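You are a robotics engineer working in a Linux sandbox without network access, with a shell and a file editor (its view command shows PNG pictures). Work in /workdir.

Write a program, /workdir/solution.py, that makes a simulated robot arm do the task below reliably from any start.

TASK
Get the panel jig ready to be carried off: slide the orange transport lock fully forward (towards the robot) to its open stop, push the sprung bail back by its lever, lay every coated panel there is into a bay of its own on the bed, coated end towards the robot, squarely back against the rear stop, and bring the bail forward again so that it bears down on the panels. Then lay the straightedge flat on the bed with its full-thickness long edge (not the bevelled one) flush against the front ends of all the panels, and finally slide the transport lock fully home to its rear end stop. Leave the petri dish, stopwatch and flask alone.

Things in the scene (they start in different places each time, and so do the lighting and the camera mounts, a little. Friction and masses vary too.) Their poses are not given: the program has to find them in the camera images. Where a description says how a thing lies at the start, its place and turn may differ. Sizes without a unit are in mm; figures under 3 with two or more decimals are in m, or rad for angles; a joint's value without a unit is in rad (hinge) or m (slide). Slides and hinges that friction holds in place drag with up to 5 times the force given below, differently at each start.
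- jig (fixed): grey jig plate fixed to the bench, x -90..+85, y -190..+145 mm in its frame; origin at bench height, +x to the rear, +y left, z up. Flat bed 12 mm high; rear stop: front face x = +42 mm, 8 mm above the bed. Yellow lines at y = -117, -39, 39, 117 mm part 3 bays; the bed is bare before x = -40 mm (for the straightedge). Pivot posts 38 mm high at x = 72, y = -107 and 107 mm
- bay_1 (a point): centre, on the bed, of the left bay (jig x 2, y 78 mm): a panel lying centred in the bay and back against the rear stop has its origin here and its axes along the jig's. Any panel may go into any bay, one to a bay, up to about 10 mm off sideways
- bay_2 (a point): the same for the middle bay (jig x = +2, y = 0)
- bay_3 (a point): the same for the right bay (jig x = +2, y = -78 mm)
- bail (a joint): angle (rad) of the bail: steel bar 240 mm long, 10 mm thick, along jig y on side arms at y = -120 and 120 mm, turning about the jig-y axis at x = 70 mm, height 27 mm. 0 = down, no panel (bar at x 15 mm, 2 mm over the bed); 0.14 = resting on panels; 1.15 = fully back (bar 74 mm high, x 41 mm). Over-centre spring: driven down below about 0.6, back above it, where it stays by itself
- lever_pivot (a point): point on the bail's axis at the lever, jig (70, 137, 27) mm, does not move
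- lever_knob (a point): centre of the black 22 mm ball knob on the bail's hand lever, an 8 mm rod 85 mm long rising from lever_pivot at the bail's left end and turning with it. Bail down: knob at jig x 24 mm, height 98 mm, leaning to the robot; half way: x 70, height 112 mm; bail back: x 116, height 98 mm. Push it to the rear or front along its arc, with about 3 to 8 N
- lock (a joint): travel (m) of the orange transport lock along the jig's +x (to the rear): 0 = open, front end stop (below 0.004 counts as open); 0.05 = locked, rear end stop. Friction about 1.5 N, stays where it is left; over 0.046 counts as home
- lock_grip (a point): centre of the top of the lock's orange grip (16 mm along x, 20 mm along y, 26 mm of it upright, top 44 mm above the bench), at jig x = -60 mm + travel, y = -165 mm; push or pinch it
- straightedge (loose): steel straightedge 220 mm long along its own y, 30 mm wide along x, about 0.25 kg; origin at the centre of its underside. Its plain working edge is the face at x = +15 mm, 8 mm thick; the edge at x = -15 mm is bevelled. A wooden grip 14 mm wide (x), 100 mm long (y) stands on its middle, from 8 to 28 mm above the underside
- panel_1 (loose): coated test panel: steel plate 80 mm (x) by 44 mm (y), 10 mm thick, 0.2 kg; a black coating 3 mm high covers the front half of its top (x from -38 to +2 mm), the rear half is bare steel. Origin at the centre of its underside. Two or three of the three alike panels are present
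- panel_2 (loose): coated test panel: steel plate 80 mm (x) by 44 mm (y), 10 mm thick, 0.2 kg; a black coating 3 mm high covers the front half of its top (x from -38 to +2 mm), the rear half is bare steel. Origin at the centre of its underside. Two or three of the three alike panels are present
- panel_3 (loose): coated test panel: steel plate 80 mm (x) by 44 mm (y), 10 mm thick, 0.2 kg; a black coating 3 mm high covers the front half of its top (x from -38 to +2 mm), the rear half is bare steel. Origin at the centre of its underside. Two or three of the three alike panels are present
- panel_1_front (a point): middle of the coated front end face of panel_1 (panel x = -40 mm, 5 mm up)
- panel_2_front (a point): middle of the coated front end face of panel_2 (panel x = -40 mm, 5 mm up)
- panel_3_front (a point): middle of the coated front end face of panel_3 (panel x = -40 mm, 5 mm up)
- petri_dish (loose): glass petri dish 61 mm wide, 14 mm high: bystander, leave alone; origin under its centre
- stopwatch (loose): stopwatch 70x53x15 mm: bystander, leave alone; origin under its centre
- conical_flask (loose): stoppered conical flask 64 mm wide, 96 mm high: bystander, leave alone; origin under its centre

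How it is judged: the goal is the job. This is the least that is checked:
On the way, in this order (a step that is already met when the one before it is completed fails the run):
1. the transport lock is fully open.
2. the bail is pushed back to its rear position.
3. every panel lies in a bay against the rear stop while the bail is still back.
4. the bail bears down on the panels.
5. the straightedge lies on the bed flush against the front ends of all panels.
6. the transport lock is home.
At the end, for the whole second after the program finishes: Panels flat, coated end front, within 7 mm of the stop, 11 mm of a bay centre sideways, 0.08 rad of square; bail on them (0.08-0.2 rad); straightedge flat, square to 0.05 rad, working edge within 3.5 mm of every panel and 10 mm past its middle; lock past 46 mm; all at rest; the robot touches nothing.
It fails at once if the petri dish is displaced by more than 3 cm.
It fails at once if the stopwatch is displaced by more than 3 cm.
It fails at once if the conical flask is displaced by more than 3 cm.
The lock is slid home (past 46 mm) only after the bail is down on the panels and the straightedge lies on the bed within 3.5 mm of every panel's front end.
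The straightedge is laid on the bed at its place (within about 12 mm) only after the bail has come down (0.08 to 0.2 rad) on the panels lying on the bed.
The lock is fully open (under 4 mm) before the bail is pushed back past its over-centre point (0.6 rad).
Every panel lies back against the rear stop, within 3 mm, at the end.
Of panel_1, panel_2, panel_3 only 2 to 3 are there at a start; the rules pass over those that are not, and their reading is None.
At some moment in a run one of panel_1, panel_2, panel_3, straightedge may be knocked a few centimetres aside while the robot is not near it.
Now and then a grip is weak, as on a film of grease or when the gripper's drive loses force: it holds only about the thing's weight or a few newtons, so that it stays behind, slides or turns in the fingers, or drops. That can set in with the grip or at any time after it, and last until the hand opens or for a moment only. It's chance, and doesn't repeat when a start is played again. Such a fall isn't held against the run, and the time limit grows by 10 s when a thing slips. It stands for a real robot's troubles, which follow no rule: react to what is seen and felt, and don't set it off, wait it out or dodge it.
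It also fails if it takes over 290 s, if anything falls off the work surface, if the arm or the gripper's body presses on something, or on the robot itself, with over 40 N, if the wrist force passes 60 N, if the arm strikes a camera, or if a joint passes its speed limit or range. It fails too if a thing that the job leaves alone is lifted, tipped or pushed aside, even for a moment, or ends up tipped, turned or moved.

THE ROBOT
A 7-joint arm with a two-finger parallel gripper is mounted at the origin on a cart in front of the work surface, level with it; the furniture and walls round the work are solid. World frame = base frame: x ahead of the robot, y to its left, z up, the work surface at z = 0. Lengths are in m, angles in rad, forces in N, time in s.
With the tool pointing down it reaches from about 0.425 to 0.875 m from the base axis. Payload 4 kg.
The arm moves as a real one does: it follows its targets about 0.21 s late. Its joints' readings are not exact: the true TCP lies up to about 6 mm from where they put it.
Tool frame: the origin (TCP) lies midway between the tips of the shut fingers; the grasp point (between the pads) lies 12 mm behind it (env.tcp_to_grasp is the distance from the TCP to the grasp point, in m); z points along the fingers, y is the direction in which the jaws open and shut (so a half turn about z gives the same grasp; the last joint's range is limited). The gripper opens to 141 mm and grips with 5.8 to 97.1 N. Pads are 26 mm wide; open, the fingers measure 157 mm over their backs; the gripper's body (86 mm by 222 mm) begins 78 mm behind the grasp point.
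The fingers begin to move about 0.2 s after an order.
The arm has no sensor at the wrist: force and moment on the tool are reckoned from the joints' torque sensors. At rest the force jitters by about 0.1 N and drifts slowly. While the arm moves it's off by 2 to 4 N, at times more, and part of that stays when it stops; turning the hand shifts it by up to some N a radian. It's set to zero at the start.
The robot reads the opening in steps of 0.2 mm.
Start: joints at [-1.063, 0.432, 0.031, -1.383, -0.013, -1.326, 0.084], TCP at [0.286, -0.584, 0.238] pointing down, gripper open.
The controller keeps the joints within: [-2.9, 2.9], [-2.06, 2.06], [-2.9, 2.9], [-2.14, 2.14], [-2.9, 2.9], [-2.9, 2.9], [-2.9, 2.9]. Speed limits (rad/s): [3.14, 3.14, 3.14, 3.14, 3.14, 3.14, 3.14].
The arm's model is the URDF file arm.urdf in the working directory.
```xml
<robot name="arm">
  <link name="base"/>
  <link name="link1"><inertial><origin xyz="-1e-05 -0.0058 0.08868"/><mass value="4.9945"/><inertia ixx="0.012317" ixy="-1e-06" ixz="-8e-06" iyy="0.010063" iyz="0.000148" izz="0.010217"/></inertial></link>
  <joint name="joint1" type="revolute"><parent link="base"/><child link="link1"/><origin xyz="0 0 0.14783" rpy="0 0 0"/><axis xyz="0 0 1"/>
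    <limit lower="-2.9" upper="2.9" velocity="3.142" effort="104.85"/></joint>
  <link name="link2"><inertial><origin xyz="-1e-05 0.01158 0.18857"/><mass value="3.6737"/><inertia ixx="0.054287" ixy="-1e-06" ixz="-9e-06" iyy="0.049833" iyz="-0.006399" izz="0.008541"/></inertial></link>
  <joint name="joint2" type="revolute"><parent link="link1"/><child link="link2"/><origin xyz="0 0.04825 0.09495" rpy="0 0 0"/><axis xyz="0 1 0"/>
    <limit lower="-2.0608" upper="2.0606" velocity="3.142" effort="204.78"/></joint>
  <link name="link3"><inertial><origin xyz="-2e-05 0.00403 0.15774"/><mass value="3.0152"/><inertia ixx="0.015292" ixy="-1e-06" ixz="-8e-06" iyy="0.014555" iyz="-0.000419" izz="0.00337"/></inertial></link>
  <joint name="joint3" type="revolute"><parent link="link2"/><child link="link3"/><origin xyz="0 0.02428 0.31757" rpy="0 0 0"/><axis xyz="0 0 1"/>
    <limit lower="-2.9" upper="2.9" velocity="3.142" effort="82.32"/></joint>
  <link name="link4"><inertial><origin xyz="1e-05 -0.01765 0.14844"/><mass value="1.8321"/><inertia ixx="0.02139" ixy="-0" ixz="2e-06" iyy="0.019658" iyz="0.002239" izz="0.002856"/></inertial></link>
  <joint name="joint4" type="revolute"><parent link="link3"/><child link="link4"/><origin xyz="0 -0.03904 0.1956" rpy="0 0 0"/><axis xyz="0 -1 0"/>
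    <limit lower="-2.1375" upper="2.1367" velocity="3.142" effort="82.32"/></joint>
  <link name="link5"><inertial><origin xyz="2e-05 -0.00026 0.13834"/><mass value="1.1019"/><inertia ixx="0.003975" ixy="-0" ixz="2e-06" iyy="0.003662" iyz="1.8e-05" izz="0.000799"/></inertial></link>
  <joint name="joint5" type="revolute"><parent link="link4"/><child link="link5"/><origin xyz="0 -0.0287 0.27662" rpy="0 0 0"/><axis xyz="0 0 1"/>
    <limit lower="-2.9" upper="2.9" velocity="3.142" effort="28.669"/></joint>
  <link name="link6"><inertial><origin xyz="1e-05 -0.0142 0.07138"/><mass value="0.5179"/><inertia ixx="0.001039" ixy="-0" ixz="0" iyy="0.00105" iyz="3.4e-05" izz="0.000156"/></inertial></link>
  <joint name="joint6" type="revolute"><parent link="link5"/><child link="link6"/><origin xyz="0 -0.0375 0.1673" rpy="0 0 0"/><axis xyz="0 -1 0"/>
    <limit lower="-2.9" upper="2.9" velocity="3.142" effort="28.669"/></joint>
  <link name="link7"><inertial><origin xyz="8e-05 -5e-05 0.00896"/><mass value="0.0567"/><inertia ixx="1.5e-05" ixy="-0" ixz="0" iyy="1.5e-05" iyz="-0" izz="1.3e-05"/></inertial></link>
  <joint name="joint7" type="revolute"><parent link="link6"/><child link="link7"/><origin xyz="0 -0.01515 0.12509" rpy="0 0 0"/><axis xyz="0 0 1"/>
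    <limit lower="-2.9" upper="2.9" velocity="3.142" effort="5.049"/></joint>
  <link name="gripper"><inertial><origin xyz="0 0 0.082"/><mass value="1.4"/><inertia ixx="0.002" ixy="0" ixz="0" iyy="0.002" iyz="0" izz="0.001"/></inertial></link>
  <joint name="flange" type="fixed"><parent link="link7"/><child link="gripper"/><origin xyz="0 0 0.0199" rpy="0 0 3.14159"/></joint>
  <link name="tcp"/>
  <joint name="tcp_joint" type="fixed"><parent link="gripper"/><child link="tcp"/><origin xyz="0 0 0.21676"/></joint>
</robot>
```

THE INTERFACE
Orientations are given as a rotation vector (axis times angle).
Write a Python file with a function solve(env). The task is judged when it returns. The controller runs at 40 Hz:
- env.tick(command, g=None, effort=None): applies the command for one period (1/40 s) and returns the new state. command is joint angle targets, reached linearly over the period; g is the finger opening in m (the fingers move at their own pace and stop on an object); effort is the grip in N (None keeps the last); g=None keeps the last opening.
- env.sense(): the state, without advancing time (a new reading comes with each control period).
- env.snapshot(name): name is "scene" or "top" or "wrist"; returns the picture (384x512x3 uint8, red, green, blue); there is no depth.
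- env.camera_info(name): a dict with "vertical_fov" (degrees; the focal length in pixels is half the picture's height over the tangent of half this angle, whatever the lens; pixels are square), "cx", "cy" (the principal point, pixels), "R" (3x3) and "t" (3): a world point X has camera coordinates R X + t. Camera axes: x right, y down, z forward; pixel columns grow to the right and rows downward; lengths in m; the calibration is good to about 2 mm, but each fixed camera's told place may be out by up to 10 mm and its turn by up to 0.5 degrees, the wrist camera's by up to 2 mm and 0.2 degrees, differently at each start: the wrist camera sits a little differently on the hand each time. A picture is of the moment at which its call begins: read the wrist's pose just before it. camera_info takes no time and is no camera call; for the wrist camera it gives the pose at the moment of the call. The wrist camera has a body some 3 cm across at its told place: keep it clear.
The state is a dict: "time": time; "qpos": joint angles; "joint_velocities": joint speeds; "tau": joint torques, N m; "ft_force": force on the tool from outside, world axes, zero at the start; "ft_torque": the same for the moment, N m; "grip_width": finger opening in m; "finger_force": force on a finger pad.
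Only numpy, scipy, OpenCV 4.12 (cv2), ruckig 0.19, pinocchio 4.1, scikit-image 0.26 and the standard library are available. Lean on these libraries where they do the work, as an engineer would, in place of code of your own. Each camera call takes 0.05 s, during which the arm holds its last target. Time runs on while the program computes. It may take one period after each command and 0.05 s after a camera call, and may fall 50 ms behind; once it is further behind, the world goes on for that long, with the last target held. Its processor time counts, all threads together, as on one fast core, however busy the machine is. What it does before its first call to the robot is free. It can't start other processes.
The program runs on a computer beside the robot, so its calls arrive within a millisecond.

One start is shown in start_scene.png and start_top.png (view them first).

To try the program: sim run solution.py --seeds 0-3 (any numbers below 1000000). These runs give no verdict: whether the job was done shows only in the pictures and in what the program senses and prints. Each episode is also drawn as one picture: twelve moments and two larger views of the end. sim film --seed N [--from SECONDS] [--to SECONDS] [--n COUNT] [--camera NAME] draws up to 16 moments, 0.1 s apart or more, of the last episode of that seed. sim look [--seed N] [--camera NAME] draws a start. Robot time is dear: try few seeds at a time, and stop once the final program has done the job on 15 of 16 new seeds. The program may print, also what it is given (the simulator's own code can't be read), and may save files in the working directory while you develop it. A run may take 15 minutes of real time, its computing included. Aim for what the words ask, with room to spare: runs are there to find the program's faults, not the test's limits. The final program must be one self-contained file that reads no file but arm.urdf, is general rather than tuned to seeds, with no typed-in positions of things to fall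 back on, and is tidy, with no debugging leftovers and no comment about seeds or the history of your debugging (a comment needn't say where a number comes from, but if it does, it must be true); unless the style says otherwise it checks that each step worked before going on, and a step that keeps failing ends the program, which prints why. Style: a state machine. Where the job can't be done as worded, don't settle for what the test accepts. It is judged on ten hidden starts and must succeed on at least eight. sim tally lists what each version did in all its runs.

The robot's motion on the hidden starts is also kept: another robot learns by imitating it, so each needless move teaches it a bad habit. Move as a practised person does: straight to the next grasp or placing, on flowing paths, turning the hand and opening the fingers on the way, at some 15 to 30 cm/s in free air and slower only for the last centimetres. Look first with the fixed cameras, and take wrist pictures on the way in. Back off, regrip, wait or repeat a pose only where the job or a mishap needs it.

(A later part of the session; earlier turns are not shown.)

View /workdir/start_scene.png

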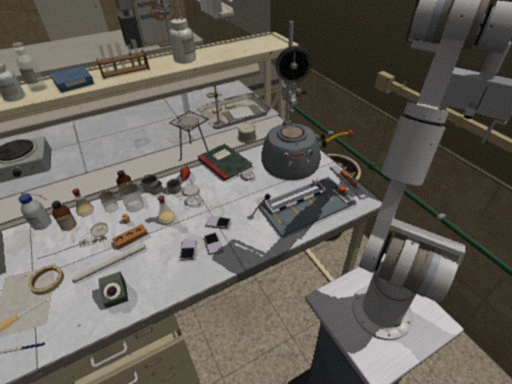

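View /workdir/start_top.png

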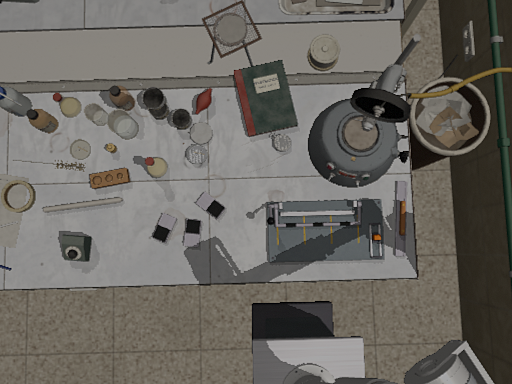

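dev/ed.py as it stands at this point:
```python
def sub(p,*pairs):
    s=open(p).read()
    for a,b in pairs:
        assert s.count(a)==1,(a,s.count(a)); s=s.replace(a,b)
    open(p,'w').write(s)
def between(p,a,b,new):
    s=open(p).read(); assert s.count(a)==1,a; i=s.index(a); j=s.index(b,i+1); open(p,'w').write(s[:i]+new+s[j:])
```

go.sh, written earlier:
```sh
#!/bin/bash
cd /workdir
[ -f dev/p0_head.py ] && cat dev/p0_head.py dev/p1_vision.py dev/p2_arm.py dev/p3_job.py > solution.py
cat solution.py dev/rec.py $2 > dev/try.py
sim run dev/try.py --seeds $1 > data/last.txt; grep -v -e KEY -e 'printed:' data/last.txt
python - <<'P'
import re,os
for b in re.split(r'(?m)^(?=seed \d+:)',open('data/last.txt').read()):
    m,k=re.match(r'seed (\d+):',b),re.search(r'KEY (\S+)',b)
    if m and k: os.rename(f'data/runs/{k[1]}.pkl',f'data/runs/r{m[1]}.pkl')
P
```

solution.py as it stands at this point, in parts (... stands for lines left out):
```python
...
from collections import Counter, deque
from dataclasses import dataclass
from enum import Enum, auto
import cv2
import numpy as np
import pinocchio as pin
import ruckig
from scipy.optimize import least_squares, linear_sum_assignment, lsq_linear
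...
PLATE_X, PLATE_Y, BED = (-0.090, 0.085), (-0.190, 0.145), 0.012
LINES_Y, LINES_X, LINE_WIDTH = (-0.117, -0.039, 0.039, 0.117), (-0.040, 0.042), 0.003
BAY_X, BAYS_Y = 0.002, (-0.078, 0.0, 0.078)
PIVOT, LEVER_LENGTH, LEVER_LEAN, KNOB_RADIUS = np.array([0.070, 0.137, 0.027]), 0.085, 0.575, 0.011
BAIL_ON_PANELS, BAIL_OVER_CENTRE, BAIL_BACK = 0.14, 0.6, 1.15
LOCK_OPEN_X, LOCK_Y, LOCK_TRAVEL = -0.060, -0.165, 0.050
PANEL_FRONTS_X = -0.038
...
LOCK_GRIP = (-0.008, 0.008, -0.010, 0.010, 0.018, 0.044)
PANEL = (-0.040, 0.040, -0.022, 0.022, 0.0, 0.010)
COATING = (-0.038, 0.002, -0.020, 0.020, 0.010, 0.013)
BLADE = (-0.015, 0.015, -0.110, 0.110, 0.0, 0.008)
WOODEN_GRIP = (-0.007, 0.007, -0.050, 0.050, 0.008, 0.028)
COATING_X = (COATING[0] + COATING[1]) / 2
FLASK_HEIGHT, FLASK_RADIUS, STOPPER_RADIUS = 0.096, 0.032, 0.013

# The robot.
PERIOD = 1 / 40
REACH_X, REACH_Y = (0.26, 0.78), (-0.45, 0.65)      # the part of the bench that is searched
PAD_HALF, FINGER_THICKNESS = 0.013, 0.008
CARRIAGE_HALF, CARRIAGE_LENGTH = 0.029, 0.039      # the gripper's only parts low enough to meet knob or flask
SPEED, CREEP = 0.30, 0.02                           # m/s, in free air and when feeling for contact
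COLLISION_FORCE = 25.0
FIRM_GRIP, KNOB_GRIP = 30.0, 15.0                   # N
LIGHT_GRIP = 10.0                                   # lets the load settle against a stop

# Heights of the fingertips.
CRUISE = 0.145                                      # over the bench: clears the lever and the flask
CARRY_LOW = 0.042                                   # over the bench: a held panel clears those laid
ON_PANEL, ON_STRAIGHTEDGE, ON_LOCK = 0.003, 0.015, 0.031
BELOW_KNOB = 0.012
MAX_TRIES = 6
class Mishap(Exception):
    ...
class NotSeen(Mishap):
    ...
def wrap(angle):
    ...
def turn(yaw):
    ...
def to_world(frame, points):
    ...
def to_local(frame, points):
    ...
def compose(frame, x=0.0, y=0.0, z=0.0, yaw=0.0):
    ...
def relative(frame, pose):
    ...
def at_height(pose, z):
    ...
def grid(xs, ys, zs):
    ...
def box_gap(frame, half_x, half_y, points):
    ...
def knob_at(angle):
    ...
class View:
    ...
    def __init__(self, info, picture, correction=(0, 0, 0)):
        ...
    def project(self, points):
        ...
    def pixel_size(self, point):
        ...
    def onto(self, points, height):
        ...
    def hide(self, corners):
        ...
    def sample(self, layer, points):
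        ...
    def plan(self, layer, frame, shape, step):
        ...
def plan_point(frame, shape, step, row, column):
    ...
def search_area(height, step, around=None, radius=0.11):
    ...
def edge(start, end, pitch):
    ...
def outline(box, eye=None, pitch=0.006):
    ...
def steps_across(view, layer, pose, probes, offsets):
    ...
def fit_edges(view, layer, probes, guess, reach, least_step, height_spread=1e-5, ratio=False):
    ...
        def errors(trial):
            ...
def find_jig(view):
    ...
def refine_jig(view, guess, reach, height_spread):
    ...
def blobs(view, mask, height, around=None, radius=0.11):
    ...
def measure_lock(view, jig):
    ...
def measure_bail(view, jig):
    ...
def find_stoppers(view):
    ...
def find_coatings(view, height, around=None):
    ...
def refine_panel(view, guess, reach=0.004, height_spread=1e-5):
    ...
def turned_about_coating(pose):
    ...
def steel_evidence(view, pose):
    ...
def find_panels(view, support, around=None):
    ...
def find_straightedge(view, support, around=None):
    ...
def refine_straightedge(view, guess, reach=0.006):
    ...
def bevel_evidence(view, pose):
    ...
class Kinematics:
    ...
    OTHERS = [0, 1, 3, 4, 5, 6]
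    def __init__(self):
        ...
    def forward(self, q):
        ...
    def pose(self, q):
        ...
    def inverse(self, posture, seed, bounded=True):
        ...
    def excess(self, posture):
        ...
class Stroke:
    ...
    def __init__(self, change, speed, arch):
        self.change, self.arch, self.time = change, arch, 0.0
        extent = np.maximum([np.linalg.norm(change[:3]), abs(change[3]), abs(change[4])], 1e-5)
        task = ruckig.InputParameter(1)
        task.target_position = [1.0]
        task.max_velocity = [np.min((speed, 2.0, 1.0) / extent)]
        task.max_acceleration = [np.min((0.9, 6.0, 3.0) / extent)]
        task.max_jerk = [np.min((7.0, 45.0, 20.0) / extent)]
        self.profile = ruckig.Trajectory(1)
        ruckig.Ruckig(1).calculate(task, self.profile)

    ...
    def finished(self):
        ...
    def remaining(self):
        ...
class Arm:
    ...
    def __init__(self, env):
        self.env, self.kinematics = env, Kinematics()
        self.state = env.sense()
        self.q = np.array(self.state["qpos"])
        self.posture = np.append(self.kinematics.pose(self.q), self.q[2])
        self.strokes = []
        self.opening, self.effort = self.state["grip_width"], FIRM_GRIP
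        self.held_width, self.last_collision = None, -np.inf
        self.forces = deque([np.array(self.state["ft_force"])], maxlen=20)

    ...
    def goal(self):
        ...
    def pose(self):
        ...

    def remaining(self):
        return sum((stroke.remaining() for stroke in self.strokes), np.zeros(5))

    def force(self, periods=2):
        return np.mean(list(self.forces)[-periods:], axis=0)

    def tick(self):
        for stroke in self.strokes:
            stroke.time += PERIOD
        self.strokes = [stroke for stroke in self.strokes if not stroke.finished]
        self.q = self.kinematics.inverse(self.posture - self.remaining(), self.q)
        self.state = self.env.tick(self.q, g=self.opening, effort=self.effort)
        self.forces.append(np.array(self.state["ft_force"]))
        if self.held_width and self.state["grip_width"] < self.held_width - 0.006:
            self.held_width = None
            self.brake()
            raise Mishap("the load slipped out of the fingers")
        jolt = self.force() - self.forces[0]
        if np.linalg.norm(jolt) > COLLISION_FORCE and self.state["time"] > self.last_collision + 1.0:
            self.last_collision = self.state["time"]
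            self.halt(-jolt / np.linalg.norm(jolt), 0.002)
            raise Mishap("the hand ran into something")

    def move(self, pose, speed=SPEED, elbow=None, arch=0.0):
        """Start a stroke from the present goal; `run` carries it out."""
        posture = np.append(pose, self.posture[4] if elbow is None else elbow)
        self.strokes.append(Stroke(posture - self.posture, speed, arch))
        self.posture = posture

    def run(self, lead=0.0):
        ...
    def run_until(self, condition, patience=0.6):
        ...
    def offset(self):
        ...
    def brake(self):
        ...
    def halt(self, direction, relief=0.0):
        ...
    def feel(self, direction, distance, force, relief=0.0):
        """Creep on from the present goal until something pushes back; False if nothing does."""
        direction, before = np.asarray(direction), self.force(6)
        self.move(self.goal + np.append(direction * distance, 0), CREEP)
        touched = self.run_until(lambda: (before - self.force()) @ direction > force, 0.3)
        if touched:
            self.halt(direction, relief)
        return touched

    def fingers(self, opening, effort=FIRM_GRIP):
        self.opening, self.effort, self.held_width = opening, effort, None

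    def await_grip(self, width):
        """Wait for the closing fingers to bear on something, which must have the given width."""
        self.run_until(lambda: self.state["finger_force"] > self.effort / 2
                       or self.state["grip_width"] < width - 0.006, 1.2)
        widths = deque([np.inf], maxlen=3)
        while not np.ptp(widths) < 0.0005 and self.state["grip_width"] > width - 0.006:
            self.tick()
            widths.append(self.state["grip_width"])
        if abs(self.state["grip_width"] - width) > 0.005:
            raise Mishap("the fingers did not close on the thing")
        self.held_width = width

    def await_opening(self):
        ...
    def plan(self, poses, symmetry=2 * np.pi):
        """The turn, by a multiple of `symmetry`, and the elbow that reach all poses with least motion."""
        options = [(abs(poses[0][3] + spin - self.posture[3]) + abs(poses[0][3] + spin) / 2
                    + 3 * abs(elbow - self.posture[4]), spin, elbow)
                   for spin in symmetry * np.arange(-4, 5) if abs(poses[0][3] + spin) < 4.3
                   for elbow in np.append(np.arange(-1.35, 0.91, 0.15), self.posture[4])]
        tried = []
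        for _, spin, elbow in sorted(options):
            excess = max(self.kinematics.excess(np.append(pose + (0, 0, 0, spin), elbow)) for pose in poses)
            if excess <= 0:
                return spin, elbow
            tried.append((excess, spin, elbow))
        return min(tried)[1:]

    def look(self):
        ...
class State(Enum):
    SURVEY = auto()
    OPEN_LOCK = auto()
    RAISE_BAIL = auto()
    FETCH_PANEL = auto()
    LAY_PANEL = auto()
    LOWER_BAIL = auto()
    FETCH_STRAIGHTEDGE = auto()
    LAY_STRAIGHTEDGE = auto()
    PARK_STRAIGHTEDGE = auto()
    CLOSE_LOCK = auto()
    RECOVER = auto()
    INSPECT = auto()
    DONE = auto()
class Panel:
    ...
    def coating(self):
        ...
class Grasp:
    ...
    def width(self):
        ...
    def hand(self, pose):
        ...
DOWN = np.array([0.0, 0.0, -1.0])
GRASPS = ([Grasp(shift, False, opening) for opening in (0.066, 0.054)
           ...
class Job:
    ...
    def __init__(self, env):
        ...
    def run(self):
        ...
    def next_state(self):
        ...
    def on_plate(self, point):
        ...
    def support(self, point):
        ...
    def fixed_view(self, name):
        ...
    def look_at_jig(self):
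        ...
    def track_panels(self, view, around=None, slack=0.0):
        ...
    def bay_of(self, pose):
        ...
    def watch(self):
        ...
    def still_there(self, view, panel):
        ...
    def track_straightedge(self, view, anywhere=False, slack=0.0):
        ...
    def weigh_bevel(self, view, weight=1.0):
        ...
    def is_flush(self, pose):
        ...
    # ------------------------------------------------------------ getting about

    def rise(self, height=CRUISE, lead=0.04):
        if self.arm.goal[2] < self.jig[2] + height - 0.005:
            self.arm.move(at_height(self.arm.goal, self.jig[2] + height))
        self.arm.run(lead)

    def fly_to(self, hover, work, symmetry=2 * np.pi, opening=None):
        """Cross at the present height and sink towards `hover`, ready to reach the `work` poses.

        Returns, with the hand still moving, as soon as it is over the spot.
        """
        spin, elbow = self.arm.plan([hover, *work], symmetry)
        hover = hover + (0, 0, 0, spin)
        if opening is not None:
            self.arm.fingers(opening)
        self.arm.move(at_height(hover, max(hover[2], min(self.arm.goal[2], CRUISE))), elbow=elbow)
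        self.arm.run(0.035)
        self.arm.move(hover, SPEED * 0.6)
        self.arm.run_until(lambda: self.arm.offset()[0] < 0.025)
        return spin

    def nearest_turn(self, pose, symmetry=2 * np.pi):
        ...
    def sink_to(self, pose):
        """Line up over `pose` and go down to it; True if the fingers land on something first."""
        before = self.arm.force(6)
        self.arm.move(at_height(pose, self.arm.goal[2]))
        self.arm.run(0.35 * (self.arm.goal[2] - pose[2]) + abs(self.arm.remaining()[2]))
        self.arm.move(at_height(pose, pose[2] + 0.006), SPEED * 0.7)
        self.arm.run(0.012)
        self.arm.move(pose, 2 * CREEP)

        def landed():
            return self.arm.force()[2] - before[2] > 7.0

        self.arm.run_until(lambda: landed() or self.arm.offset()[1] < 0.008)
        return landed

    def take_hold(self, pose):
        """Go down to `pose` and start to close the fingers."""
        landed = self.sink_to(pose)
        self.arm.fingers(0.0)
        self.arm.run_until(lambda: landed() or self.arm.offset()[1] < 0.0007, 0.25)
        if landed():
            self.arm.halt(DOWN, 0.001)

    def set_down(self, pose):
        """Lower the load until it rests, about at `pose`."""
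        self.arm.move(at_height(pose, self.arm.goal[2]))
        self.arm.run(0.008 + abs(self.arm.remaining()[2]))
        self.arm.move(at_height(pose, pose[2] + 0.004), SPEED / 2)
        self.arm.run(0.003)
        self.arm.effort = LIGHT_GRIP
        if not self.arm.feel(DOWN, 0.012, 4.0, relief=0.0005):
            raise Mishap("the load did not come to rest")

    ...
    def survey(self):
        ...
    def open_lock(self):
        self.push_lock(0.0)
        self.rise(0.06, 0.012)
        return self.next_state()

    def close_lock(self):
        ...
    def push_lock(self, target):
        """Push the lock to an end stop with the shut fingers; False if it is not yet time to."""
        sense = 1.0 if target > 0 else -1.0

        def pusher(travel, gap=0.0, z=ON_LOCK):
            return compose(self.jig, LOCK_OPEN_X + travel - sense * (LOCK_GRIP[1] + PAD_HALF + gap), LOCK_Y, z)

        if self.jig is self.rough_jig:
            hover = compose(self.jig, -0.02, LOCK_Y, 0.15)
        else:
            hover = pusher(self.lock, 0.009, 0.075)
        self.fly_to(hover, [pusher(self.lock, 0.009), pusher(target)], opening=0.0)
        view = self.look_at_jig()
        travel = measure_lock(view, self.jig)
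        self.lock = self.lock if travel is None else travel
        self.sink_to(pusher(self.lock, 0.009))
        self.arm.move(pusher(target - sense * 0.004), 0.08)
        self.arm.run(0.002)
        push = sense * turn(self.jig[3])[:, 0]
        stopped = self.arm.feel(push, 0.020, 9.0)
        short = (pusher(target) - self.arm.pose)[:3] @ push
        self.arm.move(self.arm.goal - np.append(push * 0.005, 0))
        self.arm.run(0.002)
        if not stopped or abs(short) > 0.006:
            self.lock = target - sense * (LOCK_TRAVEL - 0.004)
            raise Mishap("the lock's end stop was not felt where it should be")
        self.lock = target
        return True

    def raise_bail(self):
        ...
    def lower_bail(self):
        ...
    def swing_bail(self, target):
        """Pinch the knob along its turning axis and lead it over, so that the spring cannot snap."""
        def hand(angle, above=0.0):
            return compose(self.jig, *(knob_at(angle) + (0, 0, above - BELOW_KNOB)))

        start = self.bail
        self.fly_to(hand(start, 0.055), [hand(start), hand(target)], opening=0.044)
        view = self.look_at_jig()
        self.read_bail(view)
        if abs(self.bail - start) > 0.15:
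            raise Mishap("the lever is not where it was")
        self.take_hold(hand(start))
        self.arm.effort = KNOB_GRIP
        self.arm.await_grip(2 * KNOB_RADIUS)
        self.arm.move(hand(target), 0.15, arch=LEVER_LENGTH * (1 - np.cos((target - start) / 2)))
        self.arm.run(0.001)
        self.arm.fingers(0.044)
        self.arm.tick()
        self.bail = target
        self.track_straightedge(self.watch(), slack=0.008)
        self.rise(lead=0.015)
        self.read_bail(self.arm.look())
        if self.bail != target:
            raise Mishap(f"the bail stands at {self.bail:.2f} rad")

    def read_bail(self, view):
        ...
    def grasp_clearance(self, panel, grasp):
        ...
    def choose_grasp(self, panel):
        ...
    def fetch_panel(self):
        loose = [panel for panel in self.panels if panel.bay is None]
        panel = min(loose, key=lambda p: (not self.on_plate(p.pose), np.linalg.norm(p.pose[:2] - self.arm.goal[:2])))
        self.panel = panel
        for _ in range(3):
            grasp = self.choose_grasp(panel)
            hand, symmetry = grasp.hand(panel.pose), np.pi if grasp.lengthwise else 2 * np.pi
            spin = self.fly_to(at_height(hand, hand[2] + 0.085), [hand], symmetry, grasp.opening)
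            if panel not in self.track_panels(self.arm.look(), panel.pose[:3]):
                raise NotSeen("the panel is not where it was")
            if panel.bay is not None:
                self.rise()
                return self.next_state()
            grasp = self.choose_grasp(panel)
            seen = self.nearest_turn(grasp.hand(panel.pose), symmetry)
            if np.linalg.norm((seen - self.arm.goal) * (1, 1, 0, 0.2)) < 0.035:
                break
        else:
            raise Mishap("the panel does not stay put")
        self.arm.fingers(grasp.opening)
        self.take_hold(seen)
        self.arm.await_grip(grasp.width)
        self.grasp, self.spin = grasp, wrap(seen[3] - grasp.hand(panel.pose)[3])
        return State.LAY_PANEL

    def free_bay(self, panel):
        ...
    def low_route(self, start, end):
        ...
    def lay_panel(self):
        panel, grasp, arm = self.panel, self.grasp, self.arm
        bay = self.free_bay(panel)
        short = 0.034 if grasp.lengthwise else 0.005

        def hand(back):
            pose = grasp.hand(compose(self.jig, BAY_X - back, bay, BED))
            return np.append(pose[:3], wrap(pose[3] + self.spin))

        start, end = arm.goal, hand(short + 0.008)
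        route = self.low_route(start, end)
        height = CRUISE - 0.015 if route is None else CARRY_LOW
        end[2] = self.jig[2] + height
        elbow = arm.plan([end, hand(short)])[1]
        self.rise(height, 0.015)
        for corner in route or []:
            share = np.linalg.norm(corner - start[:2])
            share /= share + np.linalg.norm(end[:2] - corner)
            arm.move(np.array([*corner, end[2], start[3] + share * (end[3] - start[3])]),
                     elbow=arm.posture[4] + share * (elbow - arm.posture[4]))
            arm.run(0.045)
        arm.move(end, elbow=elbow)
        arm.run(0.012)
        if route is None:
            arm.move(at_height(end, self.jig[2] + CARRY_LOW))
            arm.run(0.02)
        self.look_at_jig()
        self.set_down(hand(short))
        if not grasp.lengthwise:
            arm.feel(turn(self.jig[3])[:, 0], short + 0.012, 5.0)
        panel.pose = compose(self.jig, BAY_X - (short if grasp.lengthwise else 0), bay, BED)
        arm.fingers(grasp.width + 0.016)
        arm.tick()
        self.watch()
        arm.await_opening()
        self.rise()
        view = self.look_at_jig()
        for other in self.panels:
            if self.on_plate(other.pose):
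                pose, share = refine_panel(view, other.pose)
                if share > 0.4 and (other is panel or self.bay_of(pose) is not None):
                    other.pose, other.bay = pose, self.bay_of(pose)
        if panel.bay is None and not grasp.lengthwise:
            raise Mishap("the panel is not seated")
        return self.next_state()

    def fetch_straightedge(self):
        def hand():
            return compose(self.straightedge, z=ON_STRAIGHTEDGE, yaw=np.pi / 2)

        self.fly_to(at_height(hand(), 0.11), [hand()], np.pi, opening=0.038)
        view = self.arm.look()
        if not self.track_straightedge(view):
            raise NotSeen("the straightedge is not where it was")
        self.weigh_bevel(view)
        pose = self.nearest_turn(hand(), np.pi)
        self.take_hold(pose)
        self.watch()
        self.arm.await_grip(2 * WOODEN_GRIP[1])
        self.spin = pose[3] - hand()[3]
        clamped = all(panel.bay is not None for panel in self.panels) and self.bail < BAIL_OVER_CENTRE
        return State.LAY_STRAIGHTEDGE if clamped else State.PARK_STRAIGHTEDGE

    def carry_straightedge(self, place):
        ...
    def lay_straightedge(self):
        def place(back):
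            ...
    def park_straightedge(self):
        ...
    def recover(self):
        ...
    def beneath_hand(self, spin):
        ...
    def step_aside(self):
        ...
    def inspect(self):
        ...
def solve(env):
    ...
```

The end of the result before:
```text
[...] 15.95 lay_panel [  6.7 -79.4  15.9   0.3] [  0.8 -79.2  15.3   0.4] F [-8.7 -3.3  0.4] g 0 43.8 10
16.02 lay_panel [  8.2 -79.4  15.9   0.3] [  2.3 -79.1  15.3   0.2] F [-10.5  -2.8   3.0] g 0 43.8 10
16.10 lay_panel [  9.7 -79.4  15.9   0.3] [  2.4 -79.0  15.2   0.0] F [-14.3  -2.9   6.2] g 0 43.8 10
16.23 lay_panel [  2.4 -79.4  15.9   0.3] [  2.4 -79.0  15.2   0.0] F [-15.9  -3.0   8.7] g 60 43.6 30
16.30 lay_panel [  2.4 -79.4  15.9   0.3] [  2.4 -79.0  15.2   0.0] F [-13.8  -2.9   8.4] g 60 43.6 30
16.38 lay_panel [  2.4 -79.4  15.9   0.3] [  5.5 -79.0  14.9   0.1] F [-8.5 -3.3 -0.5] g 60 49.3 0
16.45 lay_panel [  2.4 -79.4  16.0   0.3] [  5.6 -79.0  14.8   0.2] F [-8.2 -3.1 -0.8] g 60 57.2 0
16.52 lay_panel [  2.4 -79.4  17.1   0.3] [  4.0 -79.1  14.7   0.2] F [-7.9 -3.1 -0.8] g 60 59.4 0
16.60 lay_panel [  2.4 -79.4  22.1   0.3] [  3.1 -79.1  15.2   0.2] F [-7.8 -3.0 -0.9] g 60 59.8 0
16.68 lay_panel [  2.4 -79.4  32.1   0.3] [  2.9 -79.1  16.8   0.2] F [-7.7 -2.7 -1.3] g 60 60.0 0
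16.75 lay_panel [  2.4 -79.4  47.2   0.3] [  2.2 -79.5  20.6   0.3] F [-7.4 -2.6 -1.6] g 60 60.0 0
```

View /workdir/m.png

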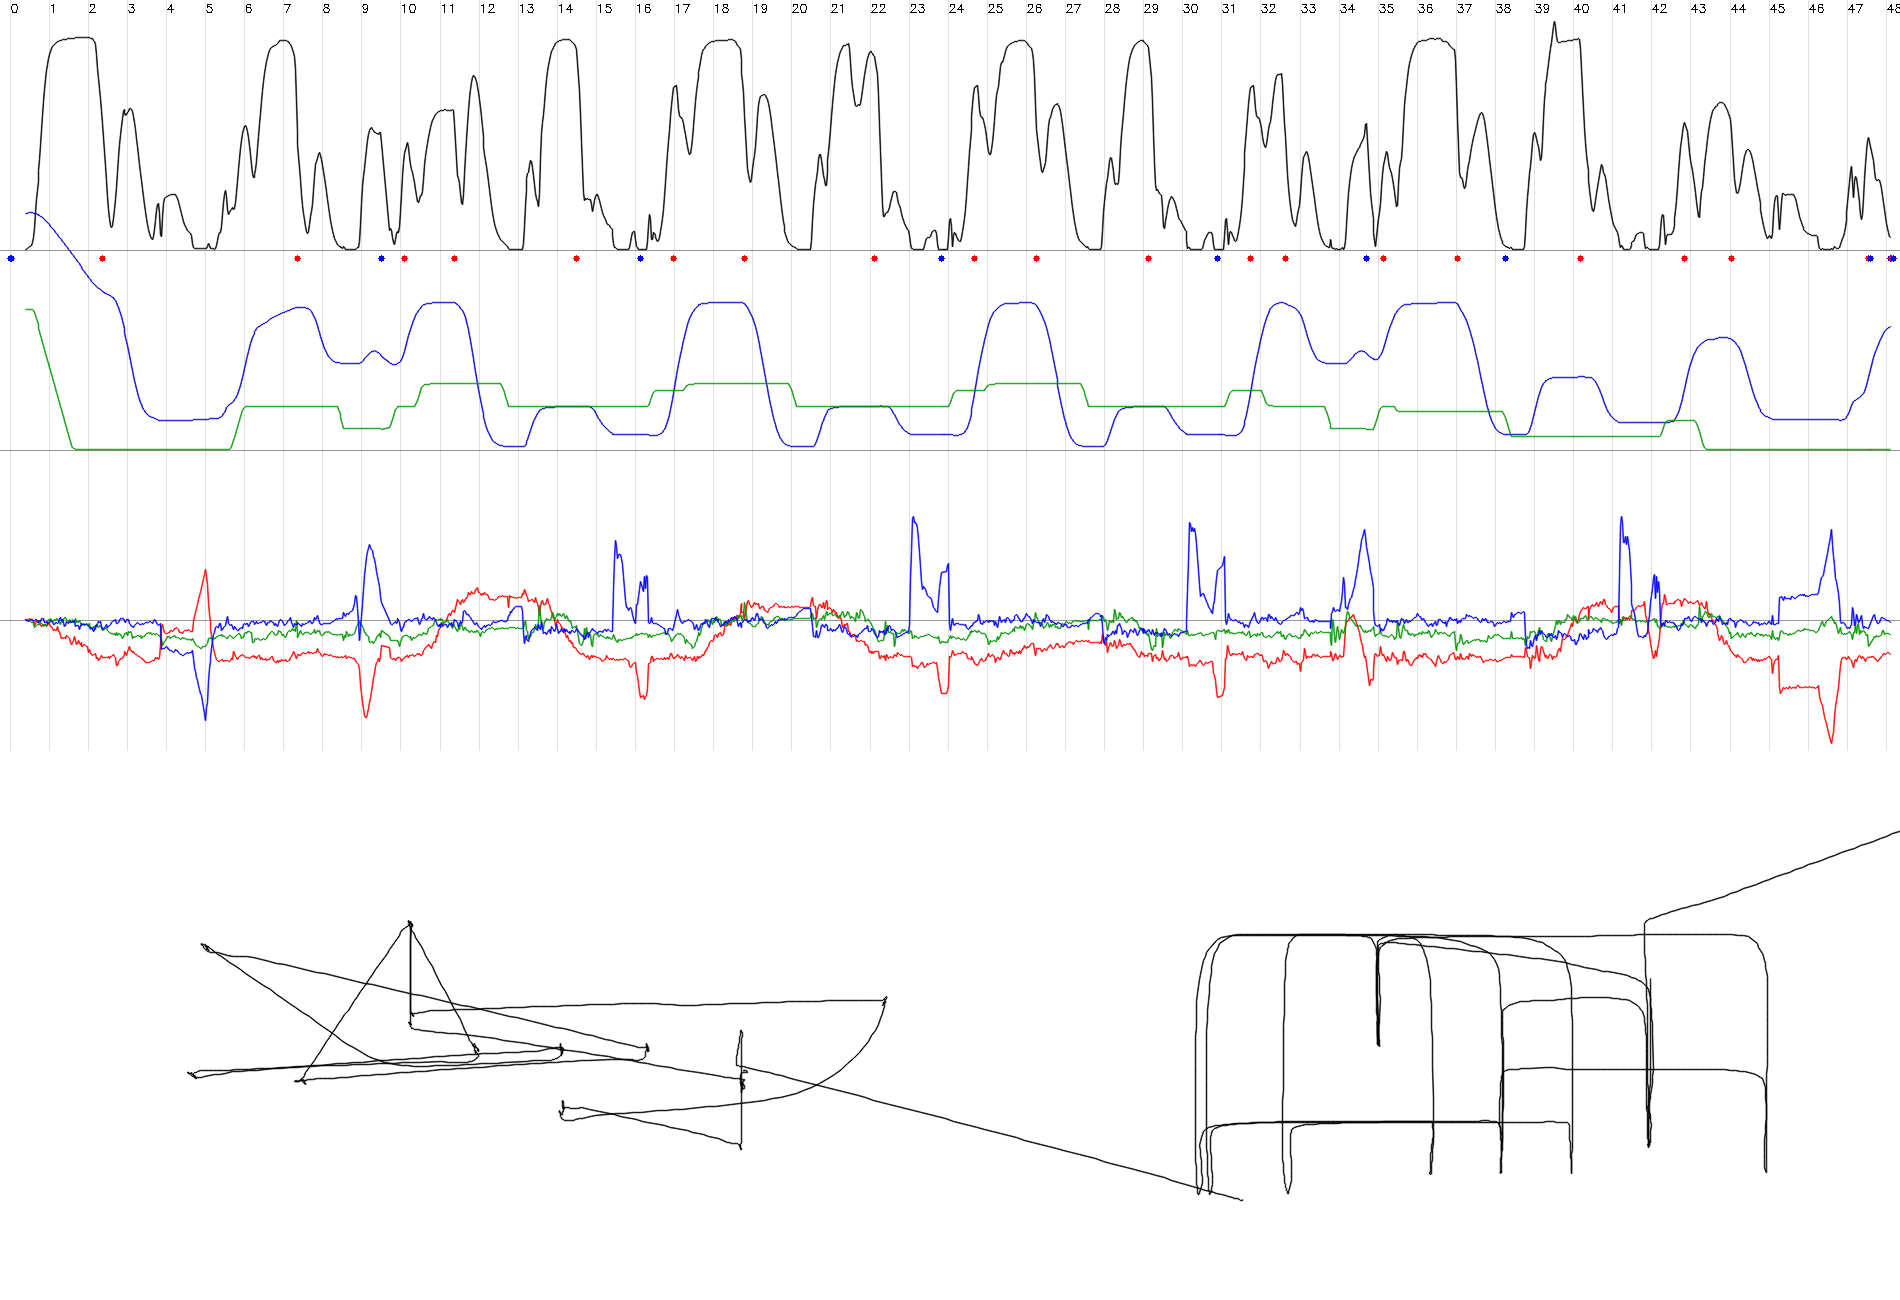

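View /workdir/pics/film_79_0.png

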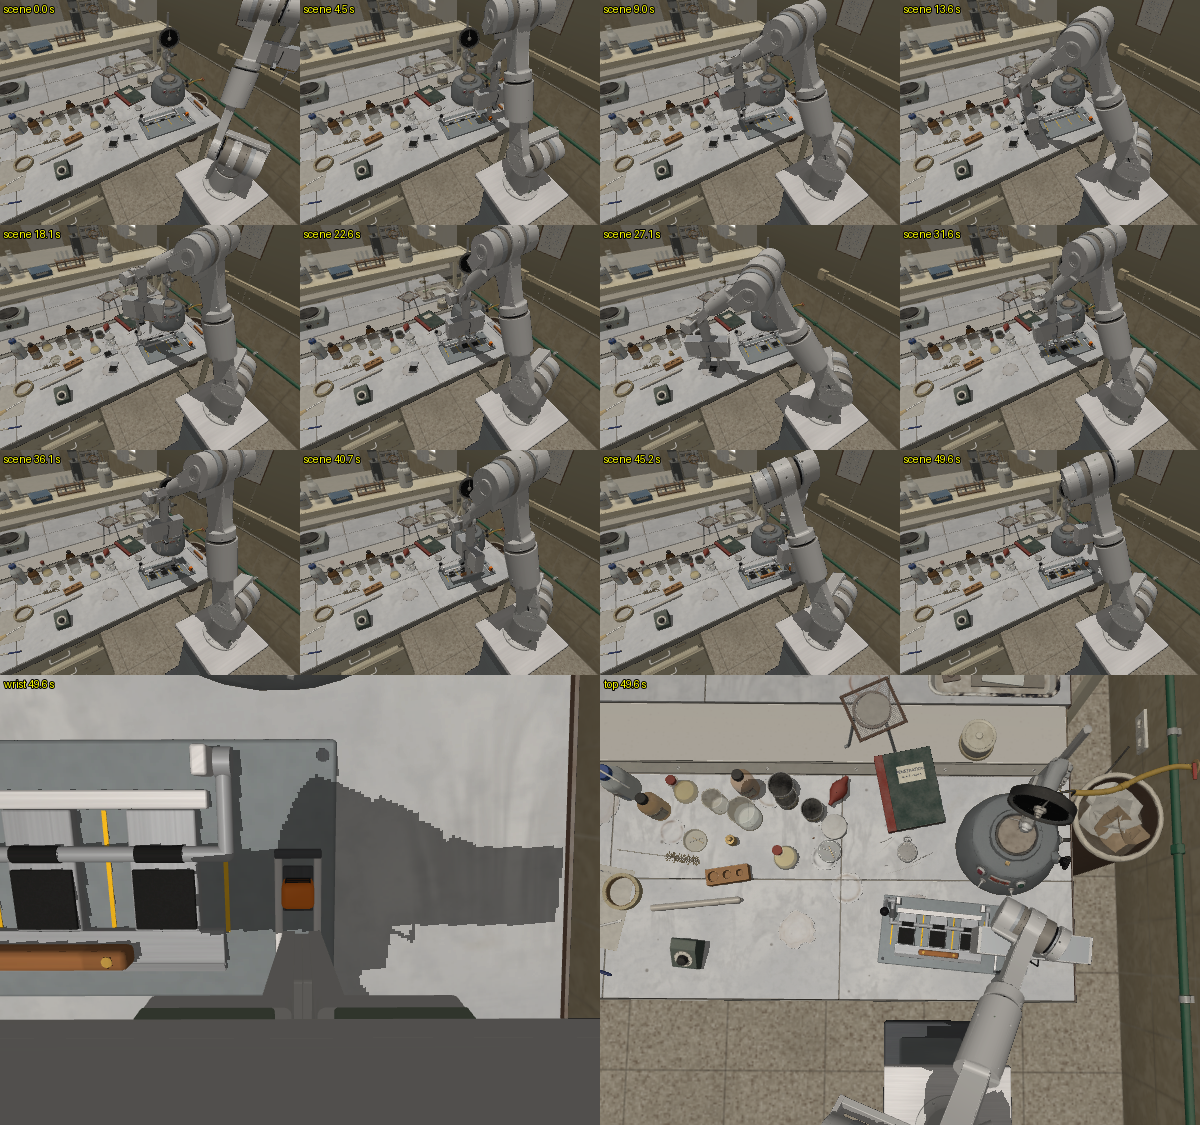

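```bash
cd /workdir; python - <<'E'
import sys; sys.path.insert(0,'dev')
from ed import *
P='solution.py'
between(P,"    def tick(self):","    def move(self",'''    def advance(self, duration):
        for stroke in self.strokes:
            stroke.time += duration
        return self.kinematics.inverse(self.posture - self.remaining(), self.q)

    def tick(self):
        """One control period; raises if the load is lost or the hand is struck."""
        q = self.advance(PERIOD)
        haste = np.abs(q - self.q).max() / (JOINT_SPEED * PERIOD)
        if haste > 1:
            q = self.advance(PERIOD / haste - PERIOD)
        self.q = self.q + np.clip(q - self.q, -1.1 * JOINT_SPEED * PERIOD, 1.1 * JOINT_SPEED * PERIOD)
        self.strokes = [stroke for stroke in self.strokes if not stroke.finished]
        self.state = self.env.tick(self.q, g=self.opening, effort=self.effort)
        self.forces.append(np.array(self.state["ft_force"]))
        if self.held_width and self.state["grip_width"] < self.held_width - 0.006:
            self.held_width = None
            self.brake()
            raise Mishap("the load slipped out of the fingers")
        jolt = self.force() - np.median(self.forces, axis=0)
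        if np.linalg.norm(jolt) > COLLISION_FORCE and self.state["time"] > self.last_collision + 1.0:
            self.last_collision = self.state["time"]
            self.halt(-jolt / np.linalg.norm(jolt), 0.002)
            raise Mishap("the hand ran into something")

''')
sub(P,("maxlen=20)","maxlen=60)"),("COLLISION_FORCE = 25.0","JOINT_SPEED = 2.2                                   # rad/s\nCOLLISION_FORCE = 32.0                              # N"),
("SPEED, CREEP = 0.30, 0.02                           # m/s, in free air and when feeling for contact","SPEED = 0.29                                        # m/s in free air\nCREEP_DOWN, CREEP_ALONG = 0.018, 0.028              # m/s when feeling for contact; the arm is stiffer upright"),
("abs(change[3]), abs(change[4])], 1e-5)","np.abs(change[3:]).sum(), abs(change[4])], 1e-5)"),
("(speed, 2.0, 1.0)","(speed, 1.9, 1.0)"),
("np.append(direction * distance, 0), CREEP)","np.append(direction * distance, 0), CREEP_DOWN if direction[2] else CREEP_ALONG)"),
("self.arm.move(pose, 2 * CREEP)","self.arm.move(pose, 2 * CREEP_DOWN)"),
("relief=0.0005","relief=0.0009"),
('''    def fingers(self, opening, effort=FIRM_GRIP):
        self.opening, self.effort, self.held_width = opening, effort, None
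''','''    def fingers(self, opening):
        self.opening, self.held_width = opening, None
'''),
('''        widths = deque([np.inf], maxlen=3)
        while not np.ptp(widths) < 0.0005 and self.state["grip_width"] > width - 0.006:
            self.tick()
            widths.append(self.state["grip_width"])
        if abs(self.state["grip_width"] - width) > 0.005:
''','''        self.run_until(lambda: self.state["grip_width"] < width + 0.001, 0.5)
        self.tick()
        if abs(self.state["grip_width"] - width) > 0.005:
'''),
("def take_hold(self, pose):","def take_hold(self, pose, effort=FIRM_GRIP):"),
("        self.arm.fingers(0.0)\n        self.arm.run_until(lambda: landed()","        self.arm.fingers(0.0)\n        self.arm.effort = effort\n        self.arm.run_until(lambda: landed()"),
("        self.take_hold(hand(start))\n        self.arm.effort = KNOB_GRIP\n","        self.take_hold(hand(start), KNOB_GRIP)\n"),
("self.arm.offset()[1] < 0.008)","self.arm.offset()[1] < 0.013)"),
("0.0007, 0.25)","0.001, 0.3)"),
("        if opening is not None:\n            self.arm.fingers(opening)\n","        self.arm.fingers(opening)\n        self.arm.effort = FIRM_GRIP\n"),
("def fly_to(self, hover, work, symmetry=2 * np.pi, opening=None):","def fly_to(self, hover, work, opening, symmetry=2 * np.pi):"),
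("[hand], symmetry, grasp.opening)","[hand], grasp.opening, symmetry)"),("[hand()], np.pi, opening=0.038)","[hand()], 0.038, np.pi)"),
("            spin = self.fly_to(","            self.fly_to("),("< 0.025)\n        return spin\n","< 0.025)\n"),
('''max(hover[2], min(self.arm.goal[2], CRUISE))), elbow=elbow)
        self.arm.run(0.035)
        self.arm.move(hover, SPEED * 0.6)
''','''np.clip(self.arm.goal[2], hover[2], hover[2] + 0.06)), elbow=elbow)
        self.arm.run(0.07)
        self.arm.move(hover, SPEED / 3)
'''),
("compose(self.jig, -0.02, LOCK_Y, 0.15)","compose(self.jig, -0.015, LOCK_Y, 0.125)"),
("pusher(self.lock, 0.009, 0.075)","pusher(self.lock, 0.009, 0.065)"),
("self.fly_to(at_height(hand(), 0.11)","self.fly_to(at_height(hand(), 0.095)"),
("self.rise(0.06, 0.012)","self.rise(0.075, 0.025)"),
("self.rise(height, 0.015)","self.rise(height, 0.02)"),
("            arm.run(0.045)\n","            arm.run(0.06)\n"),
)
E
dev/go.sh 1-4
```

```text
seed 1: ran (68.9 s, 1.02 s of it while the program computed)
  peaks (forces smoothed over 0.04 s; joint_speed as a share of its limit): {'wrist_N': 22.78, 'joint_speed': 0.71}
    23.2 s, LAY_PANEL: the panel is not seated.
    27.5 s, LAY_PANEL: the panel is not seated.
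    31.9 s, LAY_PANEL: the panel is not seated.
    36.2 s, LAY_PANEL: the panel is not seated.
    survey@0.0 open_lock@0.0 [-36.0 -165.1 31.0] raise_bail@5.0 fetch_panel@9.1 lay_panel@11.3 [-2.2 -78.1 15.8] [3.5 -78.6 15.9] fetch_panel@15.7 lay_panel@19.0 [-1.7 78.3 16.3] [5.8 77.4 16.3] recover@23.2 fetch_panel@23.3 lay_panel@24.7 [-2.8 76.5 15.5] [5.7 77.4 15.5] recover@27.5 fetch_panel@27.7 lay_panel@29.0 [-2.8 76.3 15.6] [5.8 77.0 15.6] recover@31.9 fetch_panel@32.0 lay_panel@33.4 [-2.8 76.7 15.6] [6.0 77.5 15.6] recover@36.2 fetch_panel@36.4 lay_panel@37.7 [-2.8 76.5 15.6] [5.7 77.0 15.6] lower_bail@40.6 raise_bail@43.9 fetch_panel@46.4 lay_panel@48.9 [-0.7 0.0 21.4] [11.0 -0.6 22.0] lower_bail@52.0 fetch_straightedge@55.4 lay_straightedge@58.5 [-57.5 0.5 27.9] [-49.5 -1.1 28.1] close_lock@62.7 [-30.1 -165.1 30.5] inspect@67.2
    end 67.4 jig [ 0.4572 -0.0337 -0.0009  0.1035] bail 0.14 elbow -0.75
    panels [[0.8, 0.2, 11.9, 2.5], [0.5, 76.3, 12.0, 2.7]] edge [-50.5  -2.5  11.9  16.9]
seed 2: ran (25.18 s, 0.28 s of it while the program computed)
  peaks (forces smoothed over 0.04 s; joint_speed as a share of its limit): {'wrist_N': 19.78, 'joint_speed': 0.21}
    5.4 s, OPEN_LOCK: the lock's end stop was not felt where it should be.
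    8.9 s, OPEN_LOCK: the lock's end stop was not felt where it should be.
    12.5 s, OPEN_LOCK: the lock's end stop was not felt where it should be.
    16.1 s, OPEN_LOCK: the lock's end stop was not felt where it should be.
    19.6 s, OPEN_LOCK: the lock's end stop was not felt where it should be.
    23.2 s, OPEN_LOCK: the lock's end stop was not felt where it should be.
    Giving up: OPEN_LOCK keeps failing.
    survey@0.0 open_lock@0.0 [NOTOUCH-47.8 -164.6 30.2] recover@5.4 open_lock@5.9 [-47.6 -165.4 31.5] recover@8.9 open_lock@9.5 [-47.6 -165.2 31.5] recover@12.5 open_lock@13.0 [-47.7 -165.2 31.6] recover@16.1 open_lock@16.6 [-47.5 -165.3 31.5] recover@19.6 open_lock@20.2 [-47.5 -165.3 31.5] recover@23.2
    end 23.7 jig [ 0.5056  0.0415 -0.0029  0.0234] bail 0.00 elbow 0.03
    panels [[-8.2, 290.3, 2.9, -3015.9], [31.7, 386.2, 2.9, 506.3], [-79.6, 436.3, 2.9, 297.6]] edge [ -51.2 -306.3    2.9 1462.2]
seed 3: ran (40.72 s, 0.37 s of it while the program computed)
  peaks (forces smoothed over 0.04 s; joint_speed as a share of its limit): {'wrist_N': 22.52, 'joint_speed': 0.71}
    survey@0.0 open_lock@0.0 [-36.8 -164.6 31.3] raise_bail@4.7 fetch_panel@8.7 lay_panel@11.2 [-2.2 -78.5 15.5] [2.3 -77.9 15.4] fetch_panel@15.6 lay_panel@19.5 [-1.0 78.6 16.5] [3.3 77.9 16.6] lower_bail@24.1 fetch_straightedge@27.4 lay_straightedge@30.5 [-57.5 0.6 28.1] [-51.0 -1.3 28.8] close_lock@34.8 [-31.3 -164.6 30.6] inspect@39.0
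    end 39.3 jig [ 0.4349 -0.0184  0.0002  0.0881] bail 0.14 elbow -1.05
    panels [[-0.1, -77.2, 11.4, -10.4], [0.8, 78.2, 11.1, 3.2]] edge [-52.8  -4.6  11.8   5.1]
seed 4: ran (64.13 s, 1.01 s of it while the program computed)
  peaks (forces smoothed over 0.04 s; joint_speed as a share of its limit): {'wrist_N': 20.05, 'joint_speed': 0.54}
    36.5 s, FETCH_STRAIGHTEDGE: the straightedge is not where it was.
    41.2 s, FETCH_STRAIGHTEDGE: the straightedge is not where it was.
    45.9 s, FETCH_STRAIGHTEDGE: the straightedge is not where it was.
    50.7 s, FETCH_STRAIGHTEDGE: the straightedge is not where it was.
    55.4 s, FETCH_STRAIGHTEDGE: the straightedge is not where it was.
    60.2 s, FETCH_STRAIGHTEDGE: the straightedge is not where it was.
    Giving up: FETCH_STRAIGHTEDGE keeps failing.
    survey@0.0 open_lock@0.0 [-37.0 -164.5 31.6] raise_bail@5.0 fetch_panel@9.0 lay_panel@11.5 [-1.5 -77.8 16.0] [2.8 -78.0 16.0] fetch_panel@15.6 lay_panel@19.1 [-1.7 0.1 15.9] [3.0 0.2 15.8] fetch_panel@23.6 lay_panel@27.0 [-2.3 78.4 15.9] [3.7 79.4 15.9] lower_bail@31.4 fetch_straightedge@34.7 recover@36.5 fetch_straightedge@38.9 recover@41.2 fetch_straightedge@43.6 recover@45.9 fetch_straightedge@48.3 recover@50.7 fetch_straightedge@53.1 recover@55.4 fetch_straightedge@57.8 recover@60.2
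    end 62.6 jig [ 0.4687 -0.0044 -0.0028 -0.0881] bail 0.13 elbow -0.30
    panels [[3.0, 1.1, 11.8, 0.9], [2.1, -77.2, 11.7, -2.7], [3.0, 79.7, 11.8, -0.0]] edge [  32.9 -256.9    2.8 1788.1]
seed 1 drawn, picture: /workdir/pics/film_83_1.png
seed 2 drawn, picture: /workdir/pics/film_83_2.png
seed 3 drawn, picture: /workdir/pics/film_83_3.png
seed 4 drawn, picture: /workdir/pics/film_83_4.png
4 run
```

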